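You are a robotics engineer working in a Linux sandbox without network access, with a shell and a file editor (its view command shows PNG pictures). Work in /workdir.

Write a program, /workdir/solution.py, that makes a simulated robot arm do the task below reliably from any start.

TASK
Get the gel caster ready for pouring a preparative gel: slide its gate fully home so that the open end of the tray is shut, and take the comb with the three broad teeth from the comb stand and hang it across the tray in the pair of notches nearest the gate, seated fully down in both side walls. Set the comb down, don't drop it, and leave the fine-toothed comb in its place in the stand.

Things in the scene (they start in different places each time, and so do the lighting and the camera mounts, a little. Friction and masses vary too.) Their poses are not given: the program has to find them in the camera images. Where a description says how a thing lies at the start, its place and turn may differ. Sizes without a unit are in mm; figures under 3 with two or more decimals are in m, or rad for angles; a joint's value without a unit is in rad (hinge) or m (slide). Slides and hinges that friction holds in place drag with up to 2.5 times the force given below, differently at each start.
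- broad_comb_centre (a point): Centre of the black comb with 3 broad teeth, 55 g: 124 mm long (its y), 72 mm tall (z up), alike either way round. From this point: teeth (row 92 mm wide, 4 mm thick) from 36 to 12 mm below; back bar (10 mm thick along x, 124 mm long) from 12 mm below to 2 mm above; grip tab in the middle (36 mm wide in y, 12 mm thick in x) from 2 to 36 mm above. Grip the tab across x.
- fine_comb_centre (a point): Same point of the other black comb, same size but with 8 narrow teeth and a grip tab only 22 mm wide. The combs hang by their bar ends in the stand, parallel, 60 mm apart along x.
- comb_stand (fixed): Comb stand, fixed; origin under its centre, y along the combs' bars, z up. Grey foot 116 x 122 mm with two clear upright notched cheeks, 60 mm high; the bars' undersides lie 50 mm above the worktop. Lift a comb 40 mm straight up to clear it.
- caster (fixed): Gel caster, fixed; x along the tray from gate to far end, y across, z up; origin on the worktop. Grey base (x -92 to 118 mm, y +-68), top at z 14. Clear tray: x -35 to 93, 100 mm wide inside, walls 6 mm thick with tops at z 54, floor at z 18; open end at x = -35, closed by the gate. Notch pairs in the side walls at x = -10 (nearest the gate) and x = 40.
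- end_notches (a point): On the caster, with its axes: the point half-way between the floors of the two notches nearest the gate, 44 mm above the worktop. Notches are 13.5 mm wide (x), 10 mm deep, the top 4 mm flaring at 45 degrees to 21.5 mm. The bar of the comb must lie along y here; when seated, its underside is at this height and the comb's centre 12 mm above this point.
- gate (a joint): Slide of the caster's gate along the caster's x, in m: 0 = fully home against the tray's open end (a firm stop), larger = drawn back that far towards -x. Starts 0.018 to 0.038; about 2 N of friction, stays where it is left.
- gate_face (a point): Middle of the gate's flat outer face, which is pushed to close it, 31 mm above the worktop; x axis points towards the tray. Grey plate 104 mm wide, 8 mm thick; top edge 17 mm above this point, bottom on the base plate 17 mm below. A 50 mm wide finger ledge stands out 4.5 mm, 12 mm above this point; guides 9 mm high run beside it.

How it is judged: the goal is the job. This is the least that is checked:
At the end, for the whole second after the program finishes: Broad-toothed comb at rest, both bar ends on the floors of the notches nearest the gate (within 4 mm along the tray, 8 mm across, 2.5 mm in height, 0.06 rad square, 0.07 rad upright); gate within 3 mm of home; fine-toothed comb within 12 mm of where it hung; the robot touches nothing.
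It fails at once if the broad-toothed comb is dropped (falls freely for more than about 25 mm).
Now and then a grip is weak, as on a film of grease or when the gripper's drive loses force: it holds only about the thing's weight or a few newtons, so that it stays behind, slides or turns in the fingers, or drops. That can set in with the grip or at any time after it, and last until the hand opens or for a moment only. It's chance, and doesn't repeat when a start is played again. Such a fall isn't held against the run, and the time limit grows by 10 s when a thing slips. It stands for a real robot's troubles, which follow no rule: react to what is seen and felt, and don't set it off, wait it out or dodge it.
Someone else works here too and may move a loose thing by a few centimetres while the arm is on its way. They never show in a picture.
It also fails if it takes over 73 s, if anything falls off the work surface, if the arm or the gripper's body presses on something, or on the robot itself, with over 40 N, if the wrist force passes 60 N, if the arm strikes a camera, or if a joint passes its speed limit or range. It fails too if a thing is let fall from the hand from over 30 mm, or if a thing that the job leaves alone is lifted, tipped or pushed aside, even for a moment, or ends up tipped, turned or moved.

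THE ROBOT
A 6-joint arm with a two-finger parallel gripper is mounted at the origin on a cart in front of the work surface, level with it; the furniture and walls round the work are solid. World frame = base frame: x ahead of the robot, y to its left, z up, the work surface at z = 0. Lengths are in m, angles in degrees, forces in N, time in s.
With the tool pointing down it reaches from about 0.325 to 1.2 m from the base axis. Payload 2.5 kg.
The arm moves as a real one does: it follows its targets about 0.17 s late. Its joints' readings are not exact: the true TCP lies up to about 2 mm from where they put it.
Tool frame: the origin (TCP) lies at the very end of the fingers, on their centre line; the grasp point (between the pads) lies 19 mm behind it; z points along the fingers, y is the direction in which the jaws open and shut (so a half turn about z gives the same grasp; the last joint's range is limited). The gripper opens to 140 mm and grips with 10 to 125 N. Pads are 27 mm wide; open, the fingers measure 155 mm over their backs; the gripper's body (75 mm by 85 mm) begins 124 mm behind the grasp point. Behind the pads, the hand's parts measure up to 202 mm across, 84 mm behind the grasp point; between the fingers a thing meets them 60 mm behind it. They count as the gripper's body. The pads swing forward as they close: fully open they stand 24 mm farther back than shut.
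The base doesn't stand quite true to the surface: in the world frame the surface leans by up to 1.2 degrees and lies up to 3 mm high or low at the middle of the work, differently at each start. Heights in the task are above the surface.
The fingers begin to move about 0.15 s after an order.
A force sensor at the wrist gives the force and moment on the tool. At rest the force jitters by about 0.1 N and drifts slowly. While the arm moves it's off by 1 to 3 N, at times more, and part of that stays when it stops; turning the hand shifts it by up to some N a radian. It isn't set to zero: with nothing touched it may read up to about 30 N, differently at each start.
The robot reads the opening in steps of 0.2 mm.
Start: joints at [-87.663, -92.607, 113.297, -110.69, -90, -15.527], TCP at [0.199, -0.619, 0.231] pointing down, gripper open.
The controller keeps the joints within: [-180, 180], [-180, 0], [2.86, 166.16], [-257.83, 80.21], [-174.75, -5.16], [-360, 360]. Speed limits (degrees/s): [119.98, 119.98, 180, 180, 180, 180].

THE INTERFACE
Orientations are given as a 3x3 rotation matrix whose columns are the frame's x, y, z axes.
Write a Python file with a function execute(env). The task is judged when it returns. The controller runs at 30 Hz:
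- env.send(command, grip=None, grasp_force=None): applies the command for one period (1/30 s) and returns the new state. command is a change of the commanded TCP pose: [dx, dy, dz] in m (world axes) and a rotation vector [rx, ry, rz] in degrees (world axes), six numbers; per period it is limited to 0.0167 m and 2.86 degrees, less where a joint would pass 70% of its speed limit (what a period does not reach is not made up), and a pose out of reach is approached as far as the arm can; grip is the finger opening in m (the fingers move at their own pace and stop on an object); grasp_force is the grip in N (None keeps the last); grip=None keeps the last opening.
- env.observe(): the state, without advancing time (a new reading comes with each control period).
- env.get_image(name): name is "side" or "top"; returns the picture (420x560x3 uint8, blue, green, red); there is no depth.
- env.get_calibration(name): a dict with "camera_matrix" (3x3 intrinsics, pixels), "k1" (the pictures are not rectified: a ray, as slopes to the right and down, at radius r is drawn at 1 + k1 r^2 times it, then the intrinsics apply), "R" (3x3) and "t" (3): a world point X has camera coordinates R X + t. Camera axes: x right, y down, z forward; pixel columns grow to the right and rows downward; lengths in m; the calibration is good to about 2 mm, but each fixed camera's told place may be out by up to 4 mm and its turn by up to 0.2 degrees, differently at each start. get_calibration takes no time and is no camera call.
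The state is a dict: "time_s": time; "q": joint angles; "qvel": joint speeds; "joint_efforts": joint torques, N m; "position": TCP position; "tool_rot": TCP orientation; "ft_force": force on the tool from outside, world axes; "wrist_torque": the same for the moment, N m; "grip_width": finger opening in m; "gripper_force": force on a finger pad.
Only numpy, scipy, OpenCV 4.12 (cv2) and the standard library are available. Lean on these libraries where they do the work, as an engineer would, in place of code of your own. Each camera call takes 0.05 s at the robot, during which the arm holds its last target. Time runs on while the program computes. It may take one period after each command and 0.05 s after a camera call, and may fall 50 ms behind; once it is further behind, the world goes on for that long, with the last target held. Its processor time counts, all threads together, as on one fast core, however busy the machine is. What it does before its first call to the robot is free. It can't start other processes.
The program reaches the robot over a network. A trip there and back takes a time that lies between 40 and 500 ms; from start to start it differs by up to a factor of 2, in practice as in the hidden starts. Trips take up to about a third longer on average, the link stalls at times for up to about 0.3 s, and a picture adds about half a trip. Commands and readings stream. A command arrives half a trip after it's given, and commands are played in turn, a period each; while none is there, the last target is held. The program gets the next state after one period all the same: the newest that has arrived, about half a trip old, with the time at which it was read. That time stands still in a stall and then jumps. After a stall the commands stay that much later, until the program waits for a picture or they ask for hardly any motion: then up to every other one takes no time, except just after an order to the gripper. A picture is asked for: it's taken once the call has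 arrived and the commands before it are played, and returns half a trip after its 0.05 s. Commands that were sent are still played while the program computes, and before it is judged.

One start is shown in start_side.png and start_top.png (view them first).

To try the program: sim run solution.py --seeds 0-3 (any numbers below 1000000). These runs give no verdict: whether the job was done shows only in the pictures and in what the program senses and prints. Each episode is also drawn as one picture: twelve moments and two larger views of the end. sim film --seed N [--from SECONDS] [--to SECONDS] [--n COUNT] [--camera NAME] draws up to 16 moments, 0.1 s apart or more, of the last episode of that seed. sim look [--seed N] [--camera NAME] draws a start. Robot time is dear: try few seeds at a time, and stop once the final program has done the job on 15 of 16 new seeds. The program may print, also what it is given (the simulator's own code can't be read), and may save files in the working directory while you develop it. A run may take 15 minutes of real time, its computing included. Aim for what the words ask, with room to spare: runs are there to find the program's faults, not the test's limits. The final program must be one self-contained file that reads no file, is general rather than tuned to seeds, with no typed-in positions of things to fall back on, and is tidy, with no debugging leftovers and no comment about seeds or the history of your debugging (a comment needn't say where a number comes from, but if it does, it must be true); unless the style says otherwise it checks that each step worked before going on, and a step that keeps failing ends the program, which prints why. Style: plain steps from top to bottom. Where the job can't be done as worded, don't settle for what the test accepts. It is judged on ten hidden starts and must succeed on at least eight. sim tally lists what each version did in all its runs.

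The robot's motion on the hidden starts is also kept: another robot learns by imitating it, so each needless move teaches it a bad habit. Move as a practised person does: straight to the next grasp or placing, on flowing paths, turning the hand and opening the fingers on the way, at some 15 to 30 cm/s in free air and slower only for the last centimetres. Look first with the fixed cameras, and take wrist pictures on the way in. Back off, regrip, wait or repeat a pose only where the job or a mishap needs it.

View /workdir/start_side.png

View /workdir/start_top.png

```bash
cd /workdir; ls -la; sim --help; sim run --help; sim look --help; nproc; python3 -V
```

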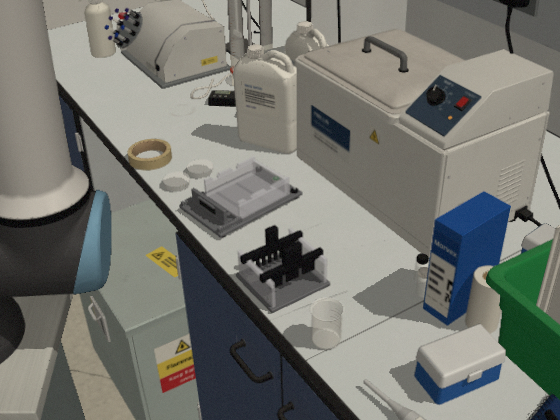

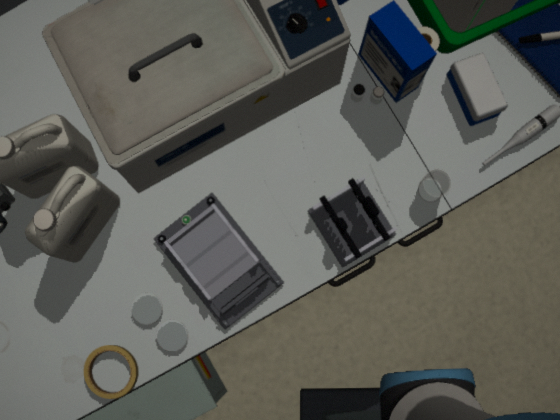

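```text
total 716
drwxr-xr-x  3 agent agent   4096 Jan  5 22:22 .
drwxr-xr-x 23 root  root    4096 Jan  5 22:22 ..
drwxr-xr-x  2 agent agent   4096 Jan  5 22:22 pics
-rw-r--r--  1 agent agent 380093 Jan  1  1970 start_side.png
-rw-r--r--  1 agent agent 339690 Jan  1  1970 start_top.png
usage: sim [-h] {run,look,film,tally} ...

positional arguments:
  {run,look,film,tally}

options:
  -h, --help            show this help message and exit
usage: sim run [-h] [--seeds SEEDS] [--film] program

positional arguments:
  program

options:
  -h, --help     show this help message and exit
  --seeds SEEDS
  --film
usage: sim look [-h] [--seed SEED] [--camera CAMERA]

options:
  -h, --help       show this help message and exit
  --seed SEED
  --camera CAMERA
4
Python 3.13.15
```

```bash
cd /workdir; mkdir -p data; cat > cap.py <<'E'
import numpy as np, pickle, time, os
def execute(env):
    d={}
    for n in ("side","top"):
        d[n]=env.get_image(n); d[n+"_cal"]=env.get_calibration(n)
    for n in ("side","top"):
        d[n+"2"]=env.get_image(n)
    d["s"]=env.observe()
    name="data/c_%d.pkl"%(abs(hash(d["top_cal"]["t"][0]))%10**8)
    pickle.dump(d,open(name,"wb"))
    print(name); print(d["side_cal"],d["top_cal"],d["s"])
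E
time sim run cap.py --seeds 0-3; ls data pics; sim look --seed 1
```

```text
seed 0: ran (1.96 s)
  peaks (forces smoothed over 0.04 s; joint_speed as a share of its limit): {'wrist_N': 0.03, 'joint_speed': 0.0}
  printed:
    data/c_68050688.pkl
    {'camera_matrix': array([[712.78993737,   0.        , 281.13761378],
           [  0.        , 712.78993737, 209.91984881],
           [  0.        ,   0.        ,   1.        ]]), 'k1': -0.18507612230857184, 'R': array([[ 0.99943791, -0.02772059, -0.01885309],
           [-0.03125795, -0.56729628, -0.82292033],
           [ 0.01211655,  0.82304708, -0.5678439 ]]), 't': array([-0.50275696,  0.20748765,  1.14947255])} {'camera_matrix': array([[775.95445781,   0.        , 276.8506706 ],
           [  0.        , 775.95445781, 210.7858022 ],
           [  0.        ,   0.        ,   1.        ]]), 'k1': -0.291572534619037, 'R': array([[ 0.00403524, -0.99995365, -0.00874161],
           [-0.9874251 , -0.00260286, -0.15806611],
           [ 0.15803603,  0.00926952, -0.98738984]]), 't': array([0.2569578 , 0.53394489, 1.29746809])} {'time_s': 0.625, 'q': array([ -87.66247493,  -92.60774499,  113.29658002, -110.69034681,
            -90.0009289 ,  -15.52753038]), 'qvel': array([ 0.01686308,  0.08067929,  0.02991499,  0.05203678, -0.04576924,
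            0.05238776]), 'joint_efforts': array([-3.63906266e-01, -3.92597553e+01, -4.48869005e+01, -4.27878451e+00,
            2.53832139e-02, -1.79615827e-02]), 'position': array([ 0.19939365, -0.61867938,  0.23122231]), 'tool_rot': array([[ 3.06776186e-01, -9.51781683e-01, -1.51226616e-05],
           [-9.51781683e-01, -3.06776185e-01, -2.70249550e-05],
           [ 2.10825847e-05,  2.26840849e-05, -1.00000000e+00]]), 'ft_force': array([  3.84128261,   7.60806441, -12.71226055]), 'wrist_torque': array([ 0.25186356, -0.01036989,  0.07301571]), 'gripper_force': 0.0, 'grip_width': 0.13991900000000002}
seed 1: ran (1.87 s)
  peaks (forces smoothed over 0.04 s; joint_speed as a share of its limit): {'wrist_N': 0.03, 'joint_speed': 0.0}
  printed:
    data/c_38689152.pkl
    {'camera_matrix': array([[712.78993737,   0.        , 281.13761378],
           [  0.        , 712.78993737, 209.91984881],
           [  0.        ,   0.        ,   1.        ]]), 'k1': -0.18507612230857184, 'R': array([[ 0.99965563, -0.00600466, -0.02554542],
           [-0.02400448, -0.60254877, -0.79772098],
           [-0.01060232,  0.79805947, -0.60248541]]), 't': array([-0.50944978,  0.19023688,  1.17611645])} {'camera_matrix': array([[775.95445781,   0.        , 276.8506706 ],
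           [  0.        , 775.95445781, 210.7858022 ],
           [  0.        ,   0.        ,   1.        ]]), 'k1': -0.291572534619037, 'R': array([[-0.01911918, -0.99979357,  0.00687597],
           [-0.99289496,  0.01817849, -0.11759739],
           [ 0.11744812, -0.00907548, -0.99303755]]), 't': array([0.24874995, 0.49898587, 1.31712027])} {'time_s': 0.55, 'q': array([ -87.6636091 ,  -92.60625399,  113.29601191, -110.6888247 ,
            -89.99979097,  -15.5276568 ]), 'qvel': array([ 0.00350659,  0.00519842,  0.08604465, -0.01449858, -0.05286089,
            0.00845483]), 'joint_efforts': array([ 6.90895919e-01, -4.01897998e+01, -4.46885507e+01, -4.26382046e+00,
            3.76831367e-02, -1.35966619e-02]), 'position': array([ 0.19938844, -0.61868034,  0.23120931]), 'tool_rot': array([[ 3.06759445e-01, -9.51787079e-01,  2.98120747e-06],
           [-9.51787078e-01, -3.06759445e-01,  1.64229421e-05],
           [-1.47166305e-05, -7.87536734e-06, -1.00000000e+00]]), 'ft_force': array([ 1.14245549, -7.15134265, -3.12678385]), 'wrist_torque': array([ 0.00767629, -0.00152242,  0.02683725]), 'gripper_force': 0.0, 'grip_width': 0.13991900000000002}
seed 2: ran (1.94 s)
  peaks (forces smoothed over 0.04 s; joint_speed as a share of its limit): {'wrist_N': 0.03, 'joint_speed': 0.0}
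  printed:
    data/c_86635136.pkl
    {'camera_matrix': array([[712.78993737,   0.        , 281.13761378],
           [  0.        , 712.78993737, 209.91984881],
           [  0.        ,   0.        ,   1.        ]]), 'k1': -0.18507612230857184, 'R': array([[ 0.99973511, -0.02012449, -0.01116763],
           [-0.02052105, -0.5597166 , -0.82842997],
           [ 0.01042102,  0.8284397 , -0.55998131]]), 't': array([-0.52153735,  0.2208937 ,  1.15754859])} {'camera_matrix': array([[775.95445781,   0.        , 276.8506706 ],
           [  0.        , 775.95445781, 210.7858022 ],
           [  0.        ,   0.        ,   1.        ]]), 'k1': -0.291572534619037, 'R': array([[-0.02877553, -0.99937134, -0.02070988],
           [-0.98722771,  0.0316615 , -0.15613776],
           [ 0.15669531,  0.01595242, -0.98751815]]), 't': array([0.26155377, 0.50817938, 1.31884974])} {'time_s': 0.6083, 'q': array([ -87.66340488,  -92.6077234 ,  113.29687189, -110.69100795,
            -90.00004798,  -15.52828768]), 'qvel': array([-0.02605053, -0.01388489,  0.01261663, -0.01604861,  0.01093186,
           -0.0207167 ]), 'joint_efforts': array([-6.20923252e-01, -3.90655048e+01, -4.49448303e+01, -4.27950038e+00,
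           -2.51829591e-02,  5.30417756e-03]), 'position': array([ 0.1993892 , -0.6186837 ,  0.23122013]), 'tool_rot': array([[ 3.06773318e-01, -9.51782607e-01,  4.86453644e-07],
           [-9.51782607e-01, -3.06773318e-01, -3.24608316e-05],
           [ 3.10448859e-05,  9.49511888e-06, -9.99999999e-01]]), 'ft_force': array([ -0.30657358,  -2.83680485, -10.94889076]), 'wrist_torque': array([ 0.04968155, -0.16052551,  0.03404313]), 'gripper_force': 0.0, 'grip_width': 0.13991900000000002}
seed 3: ran (1.97 s)
  peaks (forces smoothed over 0.04 s; joint_speed as a share of its limit): {'wrist_N': 0.03, 'joint_speed': 0.0}
  printed:
    data/c_656640.pkl
    {'camera_matrix': array([[712.78993737,   0.        , 281.13761378],
           [  0.        , 712.78993737, 209.91984881],
           [  0.        ,   0.        ,   1.        ]]), 'k1': -0.18507612230857184, 'R': array([[ 0.99903312, -0.01203574,  0.04228426],
           [ 0.02749944, -0.57934108, -0.8146212 ],
           [ 0.03430157,  0.81499635, -0.57844995]]), 't': array([-0.52257768,  0.17342361,  1.14918387])} {'camera_matrix': array([[775.95445781,   0.        , 276.8506706 ],
           [  0.        , 775.95445781, 210.7858022 ],
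           [  0.        ,   0.        ,   1.        ]]), 'k1': -0.291572534619037, 'R': array([[-0.01230283, -0.99985769, -0.0115433 ],
           [-0.98690799,  0.01399848, -0.16067565],
           [ 0.16081438,  0.00941541, -0.98693976]]), 't': array([0.25452087, 0.50966845, 1.30967974])} {'time_s': 0.6417, 'q': array([ -87.66288082,  -92.60838573,  113.29598396, -110.68956544,
            -90.00030294,  -15.52592109]), 'qvel': array([-0.05143836, -0.0325968 ,  0.05021462, -0.01796257, -0.06901804,
            0.12715976]), 'joint_efforts': array([-9.47815172e-01, -3.97870856e+01, -4.47689857e+01, -4.24609867e+00,
           -5.96445257e-02, -5.42300356e-04]), 'position': array([ 0.19939322, -0.618681  ,  0.23123449]), 'tool_rot': array([[ 3.06742710e-01, -9.51792472e-01, -3.88276917e-06],
           [-9.51792472e-01, -3.06742709e-01, -3.45211050e-05],
           [ 3.16659167e-05,  1.42846877e-05, -9.99999999e-01]]), 'ft_force': array([ 3.56327806, -0.05910577,  0.2123555 ]), 'wrist_torque': array([-0.00978805, -0.04813544,  0.02934959]), 'gripper_force': 0.0, 'grip_width': 0.13991900000000002}
4 run
data:
c_38689152.pkl
c_656640.pkl
c_68050688.pkl
c_86635136.pkl

pics:
picture: /workdir/pics/look_1.png

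real	0m10.484s
user	0m0.023s
sys	0m0.008s
```

```bash
cd /workdir; cd data; mv c_68050688.pkl s0.pkl; mv c_38689152.pkl s1.pkl; mv c_86635136.pkl s2.pkl; mv c_656640.pkl s3.pkl; cd ..
sed -i 's/; print(d\["side_cal.*//' cap.py
sim run cap.py --seeds 4-11 | awk '/^seed/{s=$2; sub(":","",s)} /data\/c_/{print "mv",$1,"data/s" s ".pkl"}' | sh; ls data pics
cat > v.py <<'E'
import pickle,cv2,numpy as np
for cam in("top","side"):
    ims=[pickle.load(open(f"data/s{i}.pkl","rb"))[cam] for i in range(12)]
    cv2.imwrite(f"pics/all_{cam}.png",np.vstack([np.hstack(ims[i:i+3]) for i in range(0,12,3)]))
E
python3 v.py
```

View /workdir/pics/all_top.png

View /workdir/pics/all_side.png

View /workdir/pics/look_1.png

```text
data:
s0.pkl
s1.pkl
s10.pkl
s11.pkl
s2.pkl
s3.pkl
s4.pkl
s5.pkl
s6.pkl
s7.pkl
s8.pkl
s9.pkl

pics:
look_1.png
```

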